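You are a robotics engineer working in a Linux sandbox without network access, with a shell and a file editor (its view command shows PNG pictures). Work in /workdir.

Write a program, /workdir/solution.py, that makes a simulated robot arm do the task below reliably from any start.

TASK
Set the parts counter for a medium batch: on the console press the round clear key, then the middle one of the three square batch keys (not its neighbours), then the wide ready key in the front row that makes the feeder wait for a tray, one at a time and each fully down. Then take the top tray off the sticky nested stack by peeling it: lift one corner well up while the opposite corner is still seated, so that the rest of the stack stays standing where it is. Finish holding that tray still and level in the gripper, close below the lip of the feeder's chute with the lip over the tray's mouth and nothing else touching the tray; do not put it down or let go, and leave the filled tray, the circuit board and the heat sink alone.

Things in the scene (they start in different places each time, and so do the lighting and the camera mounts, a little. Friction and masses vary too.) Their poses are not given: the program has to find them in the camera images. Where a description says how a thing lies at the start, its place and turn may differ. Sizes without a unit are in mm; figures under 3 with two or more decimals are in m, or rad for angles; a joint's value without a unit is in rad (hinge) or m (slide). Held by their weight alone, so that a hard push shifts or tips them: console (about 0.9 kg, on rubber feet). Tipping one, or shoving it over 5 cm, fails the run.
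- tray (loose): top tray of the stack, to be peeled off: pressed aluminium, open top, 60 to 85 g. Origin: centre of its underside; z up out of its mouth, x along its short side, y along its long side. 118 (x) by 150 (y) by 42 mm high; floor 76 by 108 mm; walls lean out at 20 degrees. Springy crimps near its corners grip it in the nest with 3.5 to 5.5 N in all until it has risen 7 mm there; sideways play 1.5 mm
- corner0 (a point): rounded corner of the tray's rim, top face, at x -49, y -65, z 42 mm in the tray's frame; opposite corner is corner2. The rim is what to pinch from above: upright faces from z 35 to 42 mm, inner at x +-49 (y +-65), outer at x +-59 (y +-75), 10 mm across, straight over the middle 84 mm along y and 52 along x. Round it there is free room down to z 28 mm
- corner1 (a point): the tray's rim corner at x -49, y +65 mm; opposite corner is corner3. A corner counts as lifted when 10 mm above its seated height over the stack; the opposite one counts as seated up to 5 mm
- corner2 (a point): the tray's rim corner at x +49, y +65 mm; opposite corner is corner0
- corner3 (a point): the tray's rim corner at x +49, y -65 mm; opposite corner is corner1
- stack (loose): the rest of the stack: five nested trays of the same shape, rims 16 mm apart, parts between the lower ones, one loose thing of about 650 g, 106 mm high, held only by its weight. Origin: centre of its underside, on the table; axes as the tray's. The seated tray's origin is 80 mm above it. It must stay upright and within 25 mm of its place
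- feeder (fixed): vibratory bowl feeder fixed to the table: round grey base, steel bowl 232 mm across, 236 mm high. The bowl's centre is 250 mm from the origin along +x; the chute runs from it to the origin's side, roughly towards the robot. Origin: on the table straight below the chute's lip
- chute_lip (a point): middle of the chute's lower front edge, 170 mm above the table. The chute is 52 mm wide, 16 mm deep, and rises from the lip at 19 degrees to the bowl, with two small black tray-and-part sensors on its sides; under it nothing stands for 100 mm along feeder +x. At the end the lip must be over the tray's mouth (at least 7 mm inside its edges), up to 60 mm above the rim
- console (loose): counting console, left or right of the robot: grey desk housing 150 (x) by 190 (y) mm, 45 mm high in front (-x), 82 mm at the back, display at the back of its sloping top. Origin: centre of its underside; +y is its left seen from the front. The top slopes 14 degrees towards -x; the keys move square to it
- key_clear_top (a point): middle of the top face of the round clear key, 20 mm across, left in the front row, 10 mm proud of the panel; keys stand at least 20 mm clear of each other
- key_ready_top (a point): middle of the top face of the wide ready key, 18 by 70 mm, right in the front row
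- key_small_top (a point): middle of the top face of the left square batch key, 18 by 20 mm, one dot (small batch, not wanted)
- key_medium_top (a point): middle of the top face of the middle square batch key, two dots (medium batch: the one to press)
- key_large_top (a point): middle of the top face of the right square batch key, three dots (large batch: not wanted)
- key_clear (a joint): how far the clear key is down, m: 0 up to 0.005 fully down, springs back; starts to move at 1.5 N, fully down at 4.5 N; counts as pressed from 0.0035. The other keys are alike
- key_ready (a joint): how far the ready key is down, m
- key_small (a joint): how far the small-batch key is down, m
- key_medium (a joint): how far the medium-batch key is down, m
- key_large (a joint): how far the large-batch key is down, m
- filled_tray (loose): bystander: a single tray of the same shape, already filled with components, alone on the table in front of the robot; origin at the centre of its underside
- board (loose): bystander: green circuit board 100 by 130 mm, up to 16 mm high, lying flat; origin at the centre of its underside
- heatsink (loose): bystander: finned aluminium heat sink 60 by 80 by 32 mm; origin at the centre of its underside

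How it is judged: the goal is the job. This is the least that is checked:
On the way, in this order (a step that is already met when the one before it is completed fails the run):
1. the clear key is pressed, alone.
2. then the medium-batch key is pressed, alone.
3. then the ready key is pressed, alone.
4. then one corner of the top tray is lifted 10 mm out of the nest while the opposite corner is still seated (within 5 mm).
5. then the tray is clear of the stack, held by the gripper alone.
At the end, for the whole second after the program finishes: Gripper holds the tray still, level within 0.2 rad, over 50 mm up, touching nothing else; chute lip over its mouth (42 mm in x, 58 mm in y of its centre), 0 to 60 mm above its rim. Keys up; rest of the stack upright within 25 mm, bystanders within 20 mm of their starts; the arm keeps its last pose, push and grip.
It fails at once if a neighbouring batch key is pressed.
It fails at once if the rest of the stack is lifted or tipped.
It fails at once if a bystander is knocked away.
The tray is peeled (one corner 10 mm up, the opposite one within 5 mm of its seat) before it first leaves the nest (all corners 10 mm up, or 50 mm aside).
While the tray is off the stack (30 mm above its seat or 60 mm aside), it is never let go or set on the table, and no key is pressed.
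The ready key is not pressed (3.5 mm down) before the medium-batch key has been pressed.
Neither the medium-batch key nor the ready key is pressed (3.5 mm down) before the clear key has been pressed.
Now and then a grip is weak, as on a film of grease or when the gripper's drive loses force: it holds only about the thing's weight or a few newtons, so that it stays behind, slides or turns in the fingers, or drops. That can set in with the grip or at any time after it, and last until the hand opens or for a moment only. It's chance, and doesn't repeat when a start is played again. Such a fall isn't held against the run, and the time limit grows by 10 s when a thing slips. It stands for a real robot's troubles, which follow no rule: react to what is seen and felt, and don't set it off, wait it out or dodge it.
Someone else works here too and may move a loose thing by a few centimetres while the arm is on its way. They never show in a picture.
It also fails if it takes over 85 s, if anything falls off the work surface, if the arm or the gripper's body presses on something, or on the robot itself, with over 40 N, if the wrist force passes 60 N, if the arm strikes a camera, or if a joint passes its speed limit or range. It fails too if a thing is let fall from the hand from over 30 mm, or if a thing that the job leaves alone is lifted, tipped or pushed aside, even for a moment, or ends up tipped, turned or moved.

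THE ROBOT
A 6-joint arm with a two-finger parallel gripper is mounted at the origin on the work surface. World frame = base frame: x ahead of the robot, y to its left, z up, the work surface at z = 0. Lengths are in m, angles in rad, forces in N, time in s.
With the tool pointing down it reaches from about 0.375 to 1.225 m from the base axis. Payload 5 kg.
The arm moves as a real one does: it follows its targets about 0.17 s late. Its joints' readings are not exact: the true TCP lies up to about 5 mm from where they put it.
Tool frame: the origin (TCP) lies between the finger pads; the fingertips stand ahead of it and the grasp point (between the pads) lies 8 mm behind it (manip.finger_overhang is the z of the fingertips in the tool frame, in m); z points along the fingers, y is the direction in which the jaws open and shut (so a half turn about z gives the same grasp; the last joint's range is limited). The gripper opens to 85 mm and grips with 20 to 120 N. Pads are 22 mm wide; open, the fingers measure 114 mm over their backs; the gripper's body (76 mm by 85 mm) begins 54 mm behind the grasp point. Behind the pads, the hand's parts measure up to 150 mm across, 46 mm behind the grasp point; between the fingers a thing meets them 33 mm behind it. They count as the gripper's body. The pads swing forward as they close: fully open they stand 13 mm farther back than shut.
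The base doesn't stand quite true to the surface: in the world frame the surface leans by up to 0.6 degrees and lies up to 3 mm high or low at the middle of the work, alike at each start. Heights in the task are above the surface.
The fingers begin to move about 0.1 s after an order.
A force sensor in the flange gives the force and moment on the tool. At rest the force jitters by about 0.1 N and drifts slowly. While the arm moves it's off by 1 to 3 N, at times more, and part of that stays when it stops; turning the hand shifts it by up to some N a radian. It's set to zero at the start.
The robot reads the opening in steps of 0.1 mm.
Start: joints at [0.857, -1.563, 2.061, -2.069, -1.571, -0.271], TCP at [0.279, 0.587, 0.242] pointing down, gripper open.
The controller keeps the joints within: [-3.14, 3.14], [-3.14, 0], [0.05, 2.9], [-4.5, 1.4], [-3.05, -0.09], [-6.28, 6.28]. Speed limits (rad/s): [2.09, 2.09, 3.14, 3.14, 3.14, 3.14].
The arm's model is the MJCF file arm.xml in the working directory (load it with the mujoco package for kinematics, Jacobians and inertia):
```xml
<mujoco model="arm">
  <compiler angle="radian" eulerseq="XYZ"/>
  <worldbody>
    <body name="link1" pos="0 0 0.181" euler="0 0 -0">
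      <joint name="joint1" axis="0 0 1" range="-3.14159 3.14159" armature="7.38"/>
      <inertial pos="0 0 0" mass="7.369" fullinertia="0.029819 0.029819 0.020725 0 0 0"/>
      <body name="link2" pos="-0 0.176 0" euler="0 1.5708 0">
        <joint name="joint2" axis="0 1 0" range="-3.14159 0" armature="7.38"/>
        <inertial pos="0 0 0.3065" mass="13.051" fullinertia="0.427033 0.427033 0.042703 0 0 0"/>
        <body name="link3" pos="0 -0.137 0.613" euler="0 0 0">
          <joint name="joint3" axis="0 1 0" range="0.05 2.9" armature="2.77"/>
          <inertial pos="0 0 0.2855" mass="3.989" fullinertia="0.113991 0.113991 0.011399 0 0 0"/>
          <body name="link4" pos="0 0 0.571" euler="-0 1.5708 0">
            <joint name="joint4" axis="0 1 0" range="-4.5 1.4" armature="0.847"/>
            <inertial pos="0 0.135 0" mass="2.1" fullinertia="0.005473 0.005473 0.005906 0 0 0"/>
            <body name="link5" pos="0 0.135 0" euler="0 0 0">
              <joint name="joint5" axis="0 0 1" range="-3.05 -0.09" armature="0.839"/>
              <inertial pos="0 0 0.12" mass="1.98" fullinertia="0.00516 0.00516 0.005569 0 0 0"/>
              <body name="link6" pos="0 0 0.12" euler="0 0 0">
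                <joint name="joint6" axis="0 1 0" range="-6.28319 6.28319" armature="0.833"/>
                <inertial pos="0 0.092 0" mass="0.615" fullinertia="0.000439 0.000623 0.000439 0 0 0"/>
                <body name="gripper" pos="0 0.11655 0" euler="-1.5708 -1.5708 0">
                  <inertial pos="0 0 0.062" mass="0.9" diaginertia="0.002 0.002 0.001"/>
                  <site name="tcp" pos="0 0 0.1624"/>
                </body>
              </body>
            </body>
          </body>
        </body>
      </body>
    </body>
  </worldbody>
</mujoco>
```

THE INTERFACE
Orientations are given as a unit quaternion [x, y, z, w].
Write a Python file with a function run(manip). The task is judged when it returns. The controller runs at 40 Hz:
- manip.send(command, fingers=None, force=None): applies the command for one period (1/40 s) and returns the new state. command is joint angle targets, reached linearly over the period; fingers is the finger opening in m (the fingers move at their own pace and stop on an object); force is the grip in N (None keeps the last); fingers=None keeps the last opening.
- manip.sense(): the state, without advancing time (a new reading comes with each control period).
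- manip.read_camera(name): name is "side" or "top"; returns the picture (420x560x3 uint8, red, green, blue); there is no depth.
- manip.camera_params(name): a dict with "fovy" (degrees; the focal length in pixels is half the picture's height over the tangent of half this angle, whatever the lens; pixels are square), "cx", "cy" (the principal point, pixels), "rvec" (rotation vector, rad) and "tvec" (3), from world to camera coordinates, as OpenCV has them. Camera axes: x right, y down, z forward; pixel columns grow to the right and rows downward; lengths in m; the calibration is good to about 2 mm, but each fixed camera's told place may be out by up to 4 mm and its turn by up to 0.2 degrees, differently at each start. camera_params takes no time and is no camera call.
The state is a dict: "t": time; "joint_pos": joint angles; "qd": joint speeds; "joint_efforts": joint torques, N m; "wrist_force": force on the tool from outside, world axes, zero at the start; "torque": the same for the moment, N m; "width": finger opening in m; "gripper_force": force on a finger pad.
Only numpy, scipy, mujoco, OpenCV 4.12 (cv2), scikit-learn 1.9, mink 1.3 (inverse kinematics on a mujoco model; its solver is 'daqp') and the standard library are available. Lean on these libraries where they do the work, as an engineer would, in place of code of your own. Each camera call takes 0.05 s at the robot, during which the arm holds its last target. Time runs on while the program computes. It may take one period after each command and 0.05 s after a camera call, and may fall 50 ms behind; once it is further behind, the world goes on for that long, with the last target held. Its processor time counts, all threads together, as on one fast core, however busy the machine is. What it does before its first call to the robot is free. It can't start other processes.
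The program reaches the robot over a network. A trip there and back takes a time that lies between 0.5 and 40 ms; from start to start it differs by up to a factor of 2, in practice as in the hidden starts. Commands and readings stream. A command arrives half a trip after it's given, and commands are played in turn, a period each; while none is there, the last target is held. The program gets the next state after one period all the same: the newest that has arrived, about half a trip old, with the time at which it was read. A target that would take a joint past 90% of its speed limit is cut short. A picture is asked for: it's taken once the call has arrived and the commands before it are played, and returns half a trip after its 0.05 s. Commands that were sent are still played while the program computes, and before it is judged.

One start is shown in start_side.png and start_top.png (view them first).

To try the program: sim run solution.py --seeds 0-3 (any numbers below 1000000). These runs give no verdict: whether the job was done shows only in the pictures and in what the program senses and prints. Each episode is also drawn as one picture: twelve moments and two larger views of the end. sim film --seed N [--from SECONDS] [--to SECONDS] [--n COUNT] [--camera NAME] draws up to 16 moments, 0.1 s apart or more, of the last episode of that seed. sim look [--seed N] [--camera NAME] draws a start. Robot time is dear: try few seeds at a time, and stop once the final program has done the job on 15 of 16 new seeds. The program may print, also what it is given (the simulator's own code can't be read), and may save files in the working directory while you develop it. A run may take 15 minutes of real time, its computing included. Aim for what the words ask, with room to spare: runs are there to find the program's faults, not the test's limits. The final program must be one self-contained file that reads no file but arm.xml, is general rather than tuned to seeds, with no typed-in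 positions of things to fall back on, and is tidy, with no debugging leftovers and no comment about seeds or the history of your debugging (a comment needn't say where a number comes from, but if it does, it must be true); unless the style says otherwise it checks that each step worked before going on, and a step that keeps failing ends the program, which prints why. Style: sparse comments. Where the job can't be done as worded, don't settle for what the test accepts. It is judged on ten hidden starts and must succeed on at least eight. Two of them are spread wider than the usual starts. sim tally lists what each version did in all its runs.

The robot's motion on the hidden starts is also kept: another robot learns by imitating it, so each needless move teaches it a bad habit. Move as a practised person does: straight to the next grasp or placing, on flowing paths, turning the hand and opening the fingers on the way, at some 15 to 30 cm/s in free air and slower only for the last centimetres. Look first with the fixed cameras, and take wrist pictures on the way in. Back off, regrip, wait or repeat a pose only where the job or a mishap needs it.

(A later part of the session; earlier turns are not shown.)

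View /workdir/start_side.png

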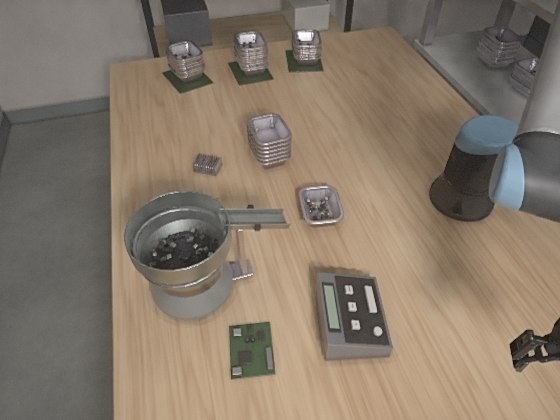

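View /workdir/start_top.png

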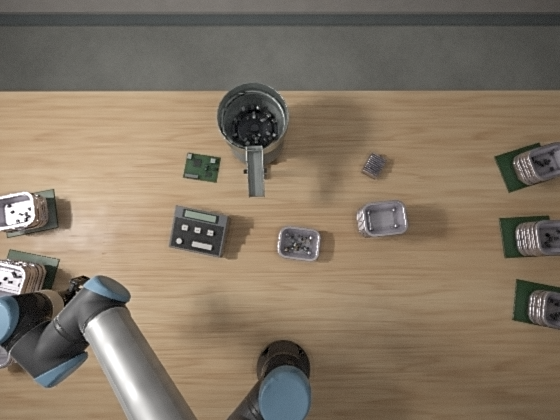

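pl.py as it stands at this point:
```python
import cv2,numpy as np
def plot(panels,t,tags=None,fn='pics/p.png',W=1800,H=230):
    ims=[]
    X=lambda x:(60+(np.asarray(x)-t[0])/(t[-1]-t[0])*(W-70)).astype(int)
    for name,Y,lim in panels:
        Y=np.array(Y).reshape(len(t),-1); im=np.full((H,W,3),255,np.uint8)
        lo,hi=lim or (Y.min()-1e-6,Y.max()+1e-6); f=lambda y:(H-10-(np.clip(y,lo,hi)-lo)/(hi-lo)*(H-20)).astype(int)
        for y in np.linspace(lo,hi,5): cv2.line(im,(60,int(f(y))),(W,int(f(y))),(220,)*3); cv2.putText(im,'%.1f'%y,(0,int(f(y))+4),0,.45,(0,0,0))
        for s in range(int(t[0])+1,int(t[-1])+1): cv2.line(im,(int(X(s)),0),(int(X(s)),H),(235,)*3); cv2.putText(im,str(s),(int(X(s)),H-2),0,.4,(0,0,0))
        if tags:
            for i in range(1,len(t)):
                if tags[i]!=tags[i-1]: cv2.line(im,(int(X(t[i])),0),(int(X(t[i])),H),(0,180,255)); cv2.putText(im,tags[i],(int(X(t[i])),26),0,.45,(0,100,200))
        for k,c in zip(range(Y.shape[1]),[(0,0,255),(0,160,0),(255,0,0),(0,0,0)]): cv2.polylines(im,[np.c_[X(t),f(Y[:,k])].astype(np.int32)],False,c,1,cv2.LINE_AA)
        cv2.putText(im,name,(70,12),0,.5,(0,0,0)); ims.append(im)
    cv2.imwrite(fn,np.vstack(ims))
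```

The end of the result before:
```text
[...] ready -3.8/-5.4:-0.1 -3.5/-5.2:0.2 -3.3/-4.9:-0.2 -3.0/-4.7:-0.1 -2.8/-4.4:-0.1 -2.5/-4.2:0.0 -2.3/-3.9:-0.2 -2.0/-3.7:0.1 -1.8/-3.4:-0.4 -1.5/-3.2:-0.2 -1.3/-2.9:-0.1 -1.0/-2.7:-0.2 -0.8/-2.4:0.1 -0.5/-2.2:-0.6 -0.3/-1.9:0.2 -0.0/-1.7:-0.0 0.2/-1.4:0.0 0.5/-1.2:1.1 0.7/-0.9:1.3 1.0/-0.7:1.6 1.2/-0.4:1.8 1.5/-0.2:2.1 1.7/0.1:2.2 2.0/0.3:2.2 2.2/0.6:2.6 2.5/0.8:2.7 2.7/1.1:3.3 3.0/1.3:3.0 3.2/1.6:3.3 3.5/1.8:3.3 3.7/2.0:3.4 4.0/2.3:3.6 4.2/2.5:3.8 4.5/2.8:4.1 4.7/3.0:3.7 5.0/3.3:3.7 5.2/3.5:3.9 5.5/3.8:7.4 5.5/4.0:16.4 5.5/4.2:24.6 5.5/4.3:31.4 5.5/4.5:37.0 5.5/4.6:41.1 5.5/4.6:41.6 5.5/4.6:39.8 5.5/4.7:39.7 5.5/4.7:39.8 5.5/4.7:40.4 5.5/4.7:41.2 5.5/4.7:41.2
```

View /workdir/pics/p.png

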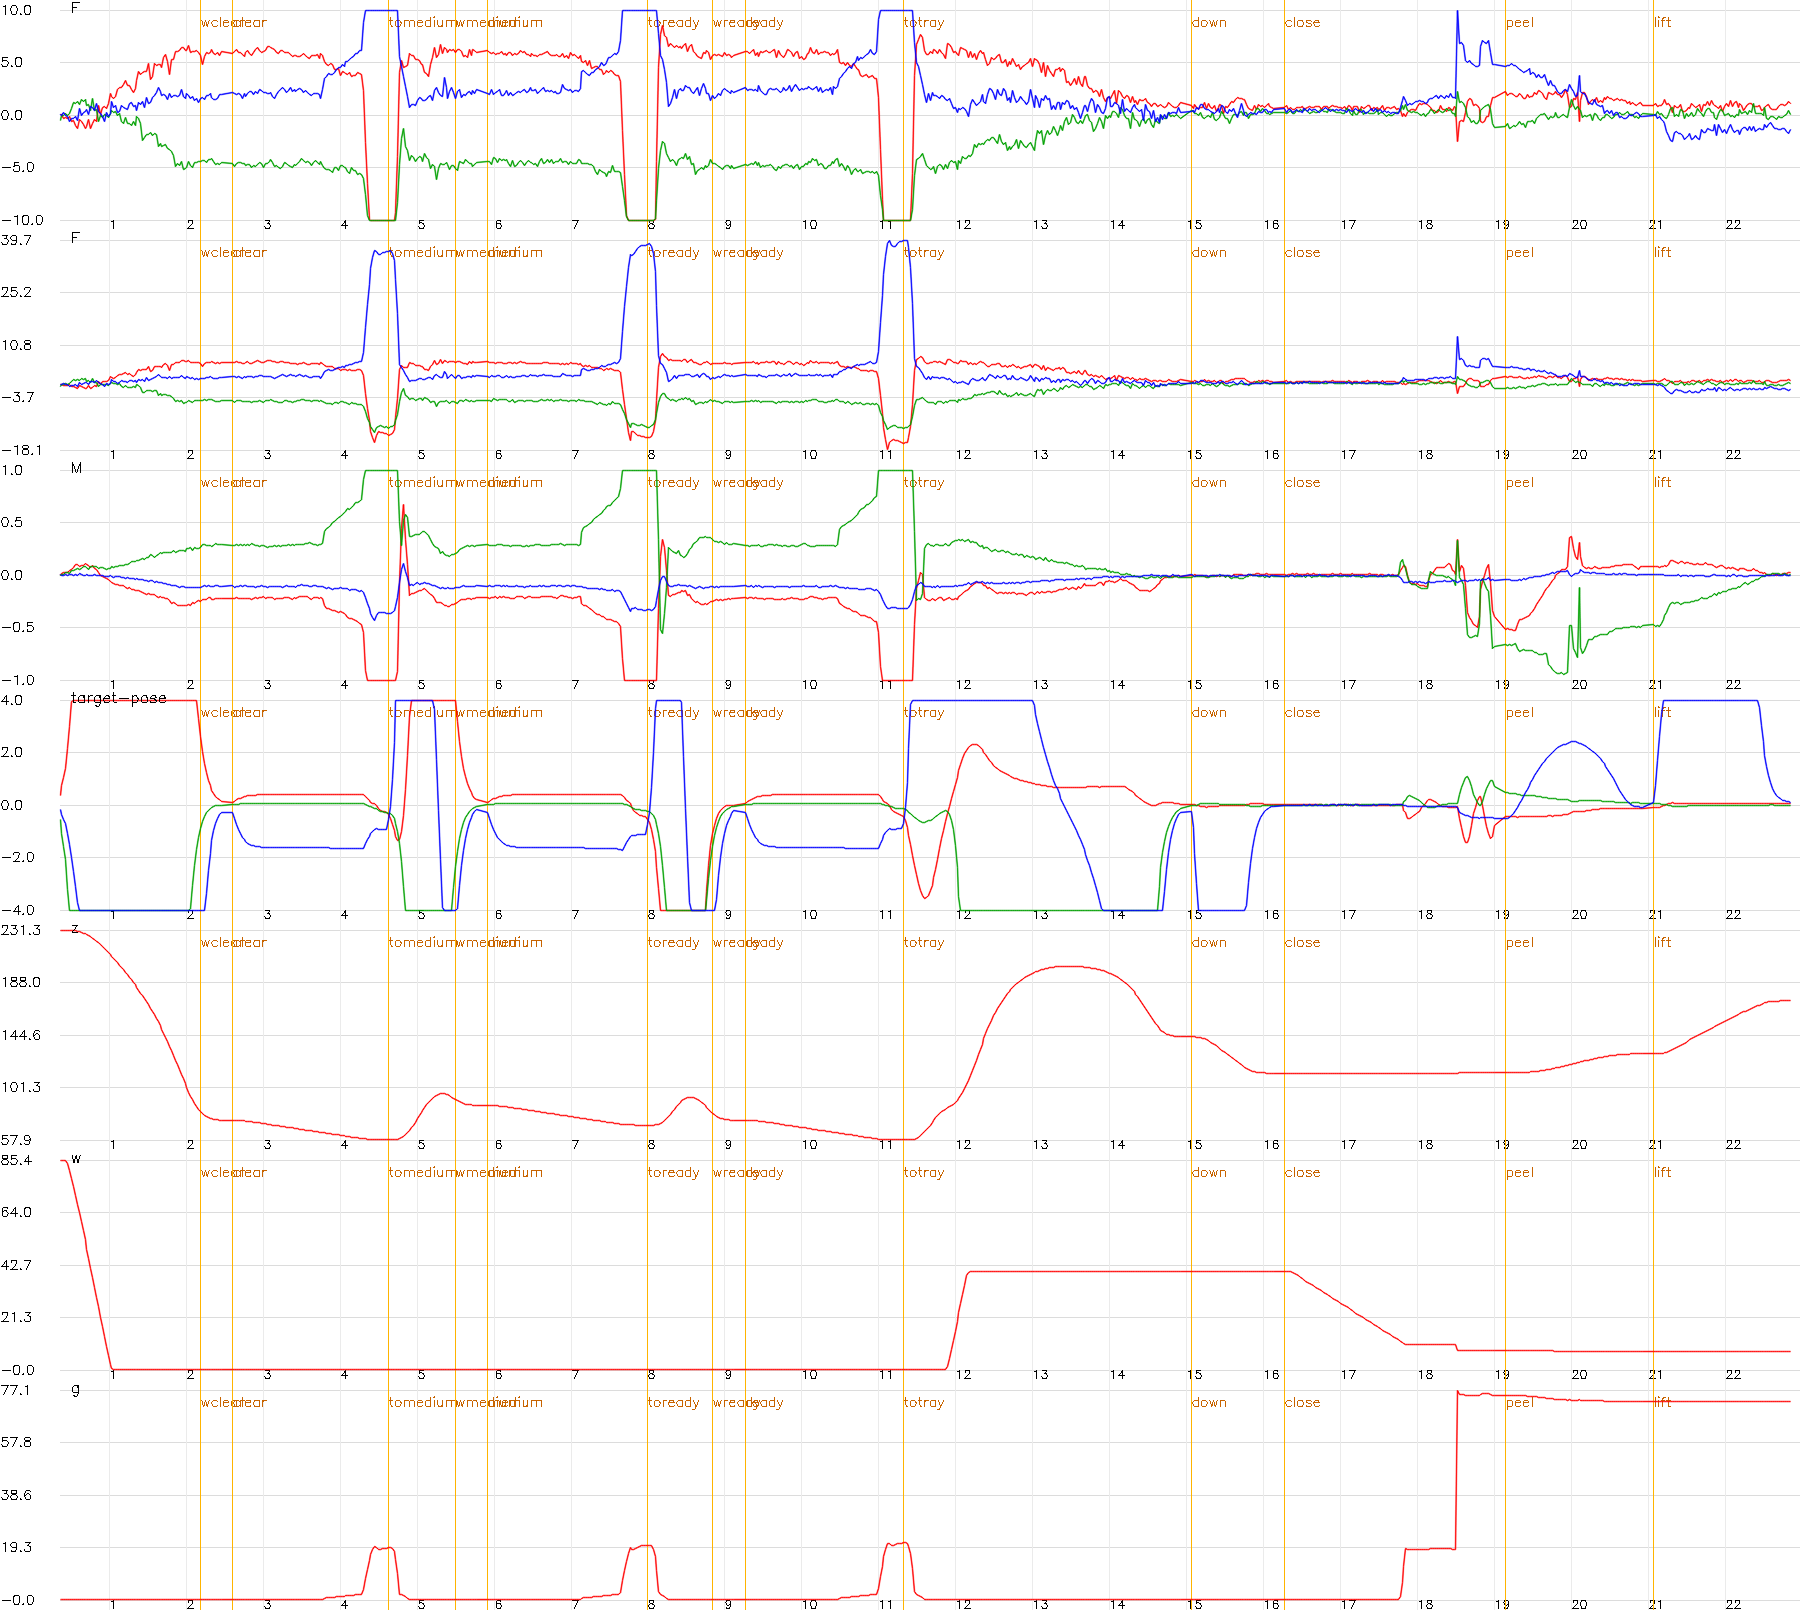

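```bash
cd /workdir; cat > a2.py <<'E'
import pickle,sys; from pl import *
np.set_printoptions(precision=2,suppress=True,linewidth=200)
rows=[]
for f in ('5049','4735'):
    d=pickle.load(open(f'data/e_{f}.pkl','rb')); L=d['log']
    for n in ('clear','medium','ready'):
        K=[l for l in L if l['tag']==n]; top,nn=K[-1]['top'],K[-1]['n']; f0=K[0]['wrist_force']
        print(n,' '.join('%.2f:%.1f,%.2f'%((top-l['pose'][:3,3])@nn*1e3,(l['wrist_force']-f0)@nn,l['gripper_force']) for l in K[-37:-9]))
    for tag,p,st in d['pics']:
        if tag in('clear','medium','hover','peeled'): rows.append(np.hstack([p[0][0][90:330,90:490],p[1][0][60:400,120:460][::1][:240] if (f=='5049')!=(tag in('clear','medium')) else p[1][0][170:410,120:460]])[:,:,::-1])
cv2.imwrite('pics/c.png',cv2.resize(np.hstack([np.vstack(rows[:4]),np.vstack(rows[4:])]),None,fx=1.3,fy=1.3))
L=[l for l in L if l['tag'] in('down','close','peel','lift')]; A=lambda k:np.array([l[k] for l in L]); t=A('t')
plot([('F',A('wrist_force'),(-8,8)),('M',A('torque'),(-1,1)),('xy',1e3*(A('pose')[:,:2,3]-L[0]['pose'][:2,3]),None),('z',1e3*A('pose')[:,2,3],None),('w',1e3*A('width'),(6,22)),('g',A('gripper_force'),(0,4))],t,list(A('tag')))
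E
python a2.py
```

View /workdir/pics/c.png

View /workdir/pics/p.png

```text
clear -2.41:-0.0,0.00 -2.17:-0.0,0.00 -1.92:-0.5,0.00 -1.66:0.3,0.18 -1.42:1.5,0.73 -1.18:1.7,0.80 -0.93:2.1,0.87 -0.69:2.0,0.94 -0.44:2.0,1.02 -0.19:2.3,1.09 0.06:2.5,1.16 0.30:2.7,1.24 0.55:2.9,1.31 0.80:3.0,1.38 1.05:2.9,1.46 1.30:3.4,1.53 1.54:3.4,1.60 1.79:3.6,1.68 2.04:3.8,1.75 2.29:3.9,1.82 2.53:4.1,1.90 2.78:4.1,1.97 3.03:4.4,2.05 3.28:4.4,2.12 3.53:7.4,3.86 3.73:15.2,7.79 3.91:22.4,11.30 4.06:28.6,14.34
medium -1.92:0.4,0.00 -1.67:0.4,0.00 -1.42:0.5,0.00 -1.17:2.2,0.71 -0.93:2.4,0.78 -0.68:2.2,0.86 -0.44:2.1,0.93 -0.19:1.9,1.00 0.05:2.3,1.08 0.30:2.3,1.15 0.55:2.6,1.22 0.80:2.7,1.30 1.05:2.9,1.37 1.29:3.4,1.44 1.54:3.2,1.52 1.79:3.2,1.59 2.04:3.4,1.66 2.28:3.8,1.74 2.53:3.8,1.81 2.78:4.0,1.88 3.03:4.3,1.96 3.28:4.2,2.03 3.52:4.5,2.10 3.77:5.6,2.88 3.99:14.0,7.09 4.16:21.6,10.71 4.32:28.1,14.02 4.46:34.1,16.93
ready -2.16:-0.6,0.00 -1.92:0.2,0.00 -1.66:-0.0,0.00 -1.41:0.0,0.15 -1.17:1.1,0.73 -0.93:1.3,0.80 -0.68:1.6,0.87 -0.44:1.8,0.94 -0.19:2.1,1.02 0.06:2.2,1.09 0.31:2.2,1.16 0.56:2.6,1.24 0.81:2.7,1.31 1.06:3.3,1.38 1.30:3.0,1.46 1.55:3.3,1.53 1.80:3.3,1.61 2.05:3.4,1.68 2.30:3.6,1.75 2.55:3.8,1.83 2.80:4.1,1.90 3.04:3.7,1.97 3.29:3.7,2.05 3.54:3.9,2.12 3.79:7.4,4.11 4.00:16.4,8.47 4.18:24.6,12.45 4.34:31.4,15.91
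clear -3.83:-0.9,0.00 -3.58:-1.3,0.00 -3.33:-0.8,0.00 -3.08:0.3,0.68 -2.84:0.6,0.75 -2.60:0.5,0.83 -2.35:0.7,0.90 -2.10:0.9,0.97 -1.85:1.3,1.05 -1.61:1.6,1.12 -1.36:1.8,1.19 -1.11:2.0,1.27 -0.86:2.5,1.34 -0.61:2.7,1.41 -0.37:2.7,1.49 -0.12:2.6,1.56 0.13:2.7,1.63 0.38:2.9,1.71 0.63:3.0,1.78 0.88:3.5,1.85 1.13:3.4,1.93 1.37:3.1,2.00 1.62:3.6,2.07 1.87:3.9,2.15 2.11:10.2,5.47 2.32:19.1,9.75 2.50:26.9,13.75 2.67:33.8,17.19
medium -4.08:0.4,0.00 -3.83:0.1,0.00 -3.58:0.4,0.00 -3.34:1.6,0.69 -3.10:2.0,0.76 -2.85:2.3,0.83 -2.61:2.4,0.90 -2.36:2.7,0.98 -2.11:2.5,1.05 -1.87:2.9,1.12 -1.62:2.5,1.20 -1.37:3.0,1.27 -1.12:3.3,1.34 -0.88:3.2,1.42 -0.63:3.3,1.49 -0.38:3.3,1.56 -0.13:3.8,1.64 0.12:4.0,1.71 0.36:4.1,1.78 0.61:4.2,1.86 0.86:4.7,1.93 1.11:4.7,2.01 1.35:4.8,2.08 1.60:4.9,2.15 1.84:11.6,5.45 2.03:19.4,9.41 2.20:27.1,13.09 2.34:33.2,16.20
ready -4.33:-0.5,0.00 -4.08:-0.2,0.00 -3.83:-0.0,0.00 -3.58:0.8,0.60 -3.34:1.3,0.74 -3.10:1.6,0.81 -2.85:1.6,0.88 -2.61:1.5,0.96 -2.36:1.5,1.03 -2.11:2.3,1.10 -1.86:2.3,1.18 -1.62:2.4,1.25 -1.37:2.1,1.32 -1.12:2.2,1.40 -0.87:2.5,1.47 -0.62:2.7,1.54 -0.38:3.1,1.62 -0.13:3.0,1.69 0.12:3.2,1.76 0.37:3.4,1.84 0.62:3.7,1.91 0.87:4.0,1.98 1.11:4.1,2.06 1.36:3.9,2.13 1.61:8.0,4.28 1.81:16.8,8.59 2.00:24.8,12.66 2.16:31.8,16.13
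```

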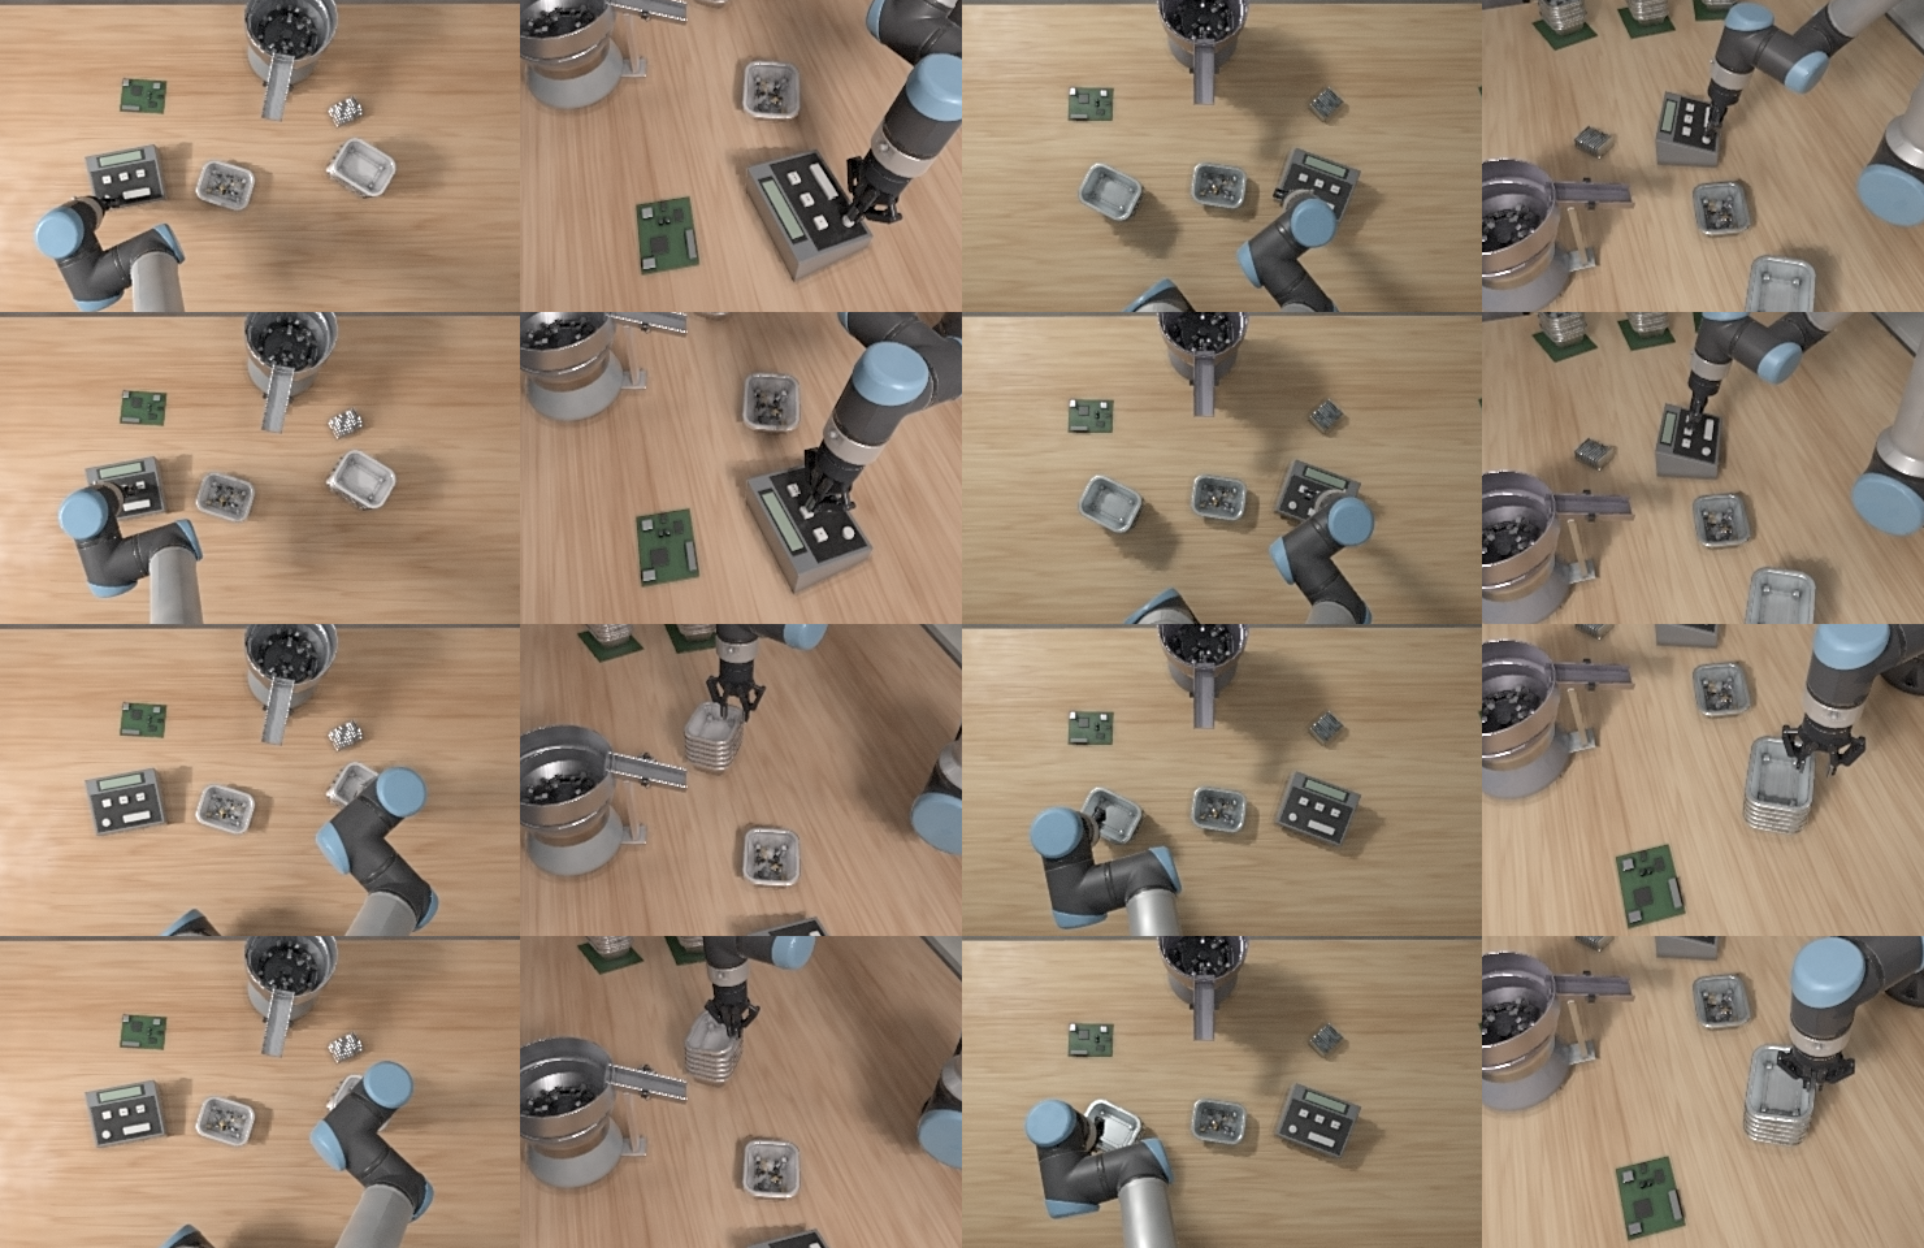

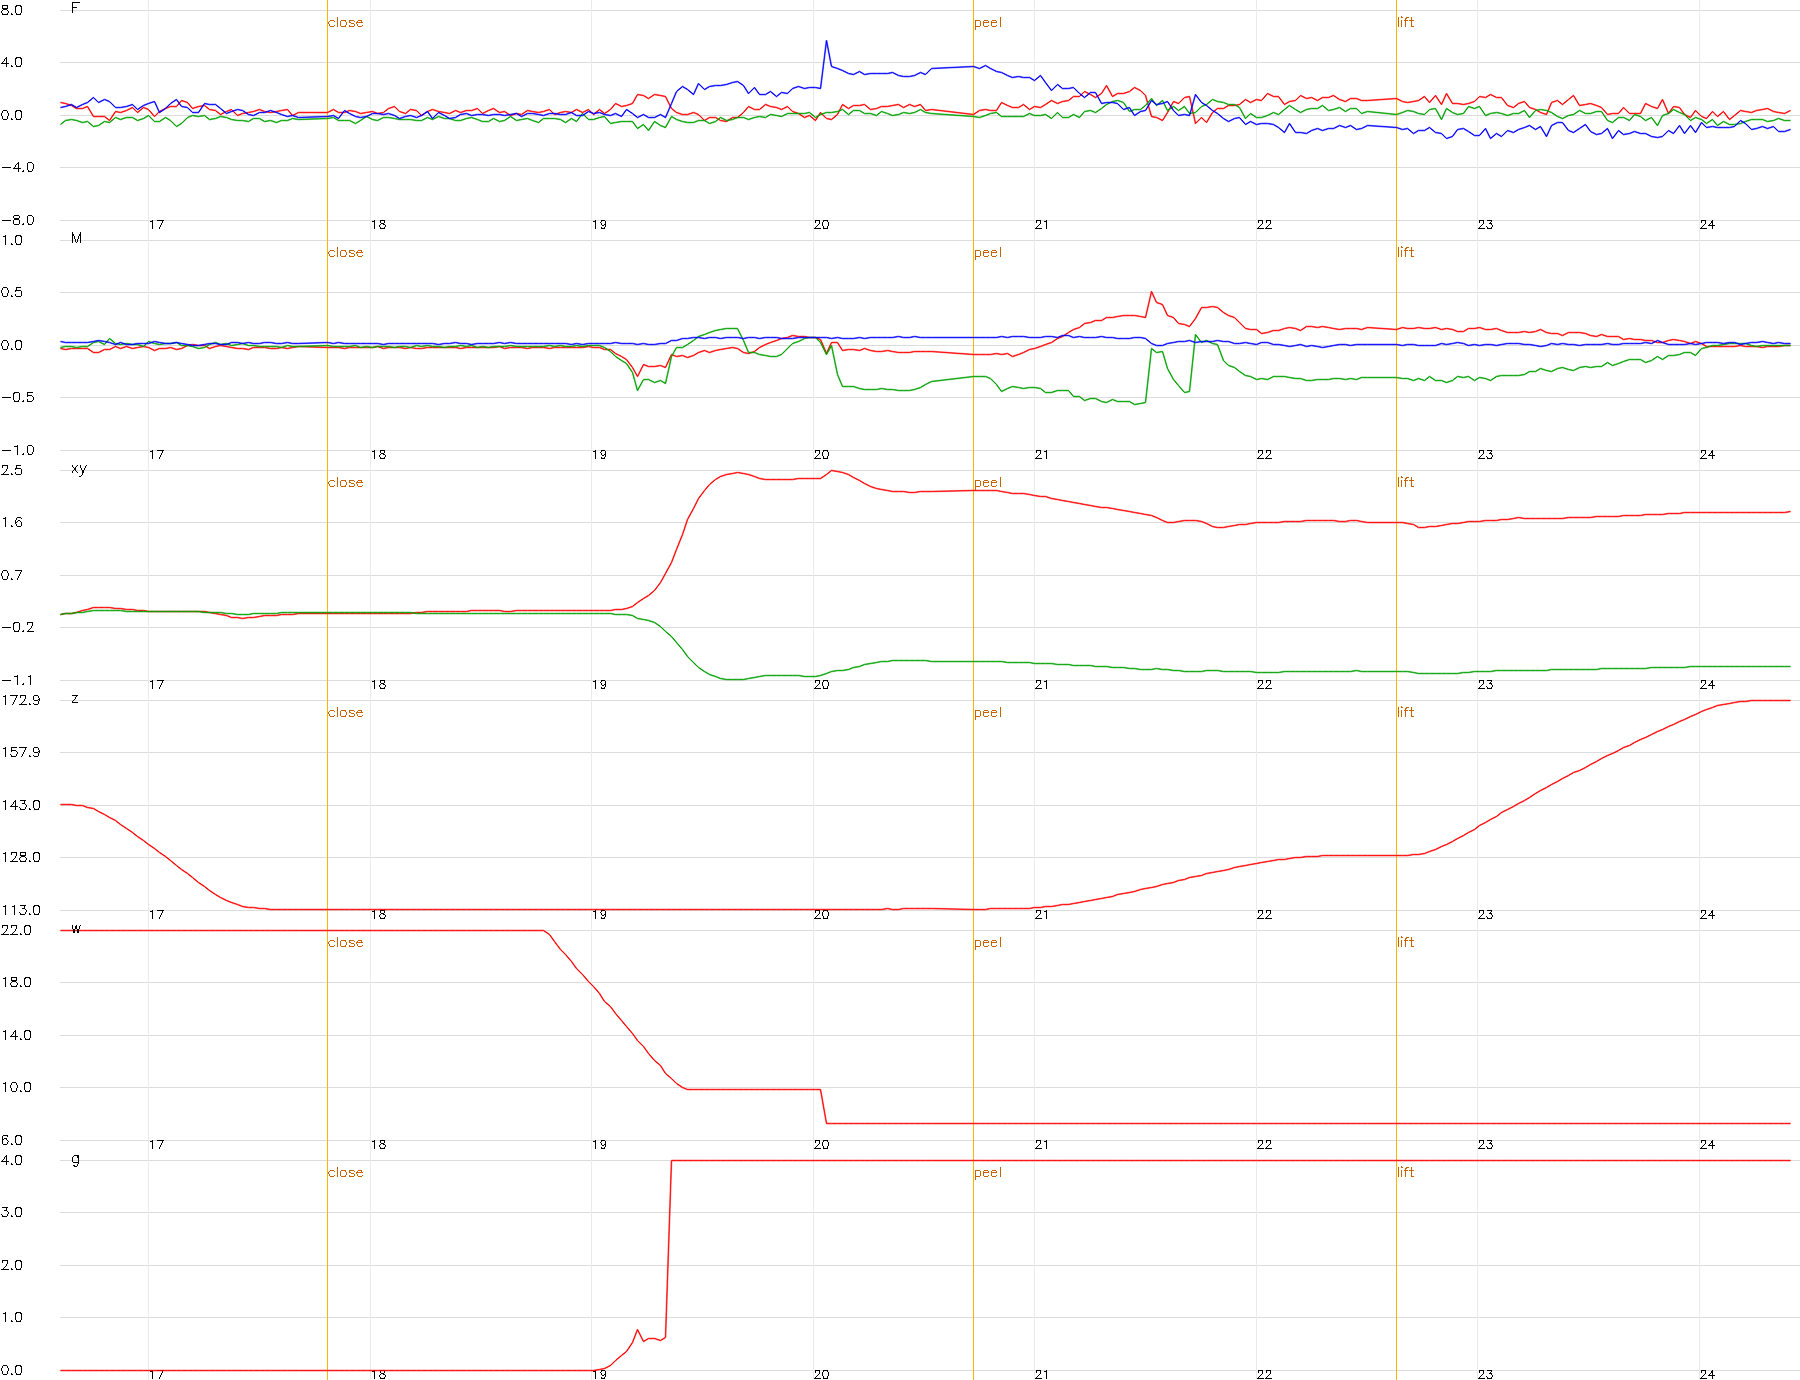

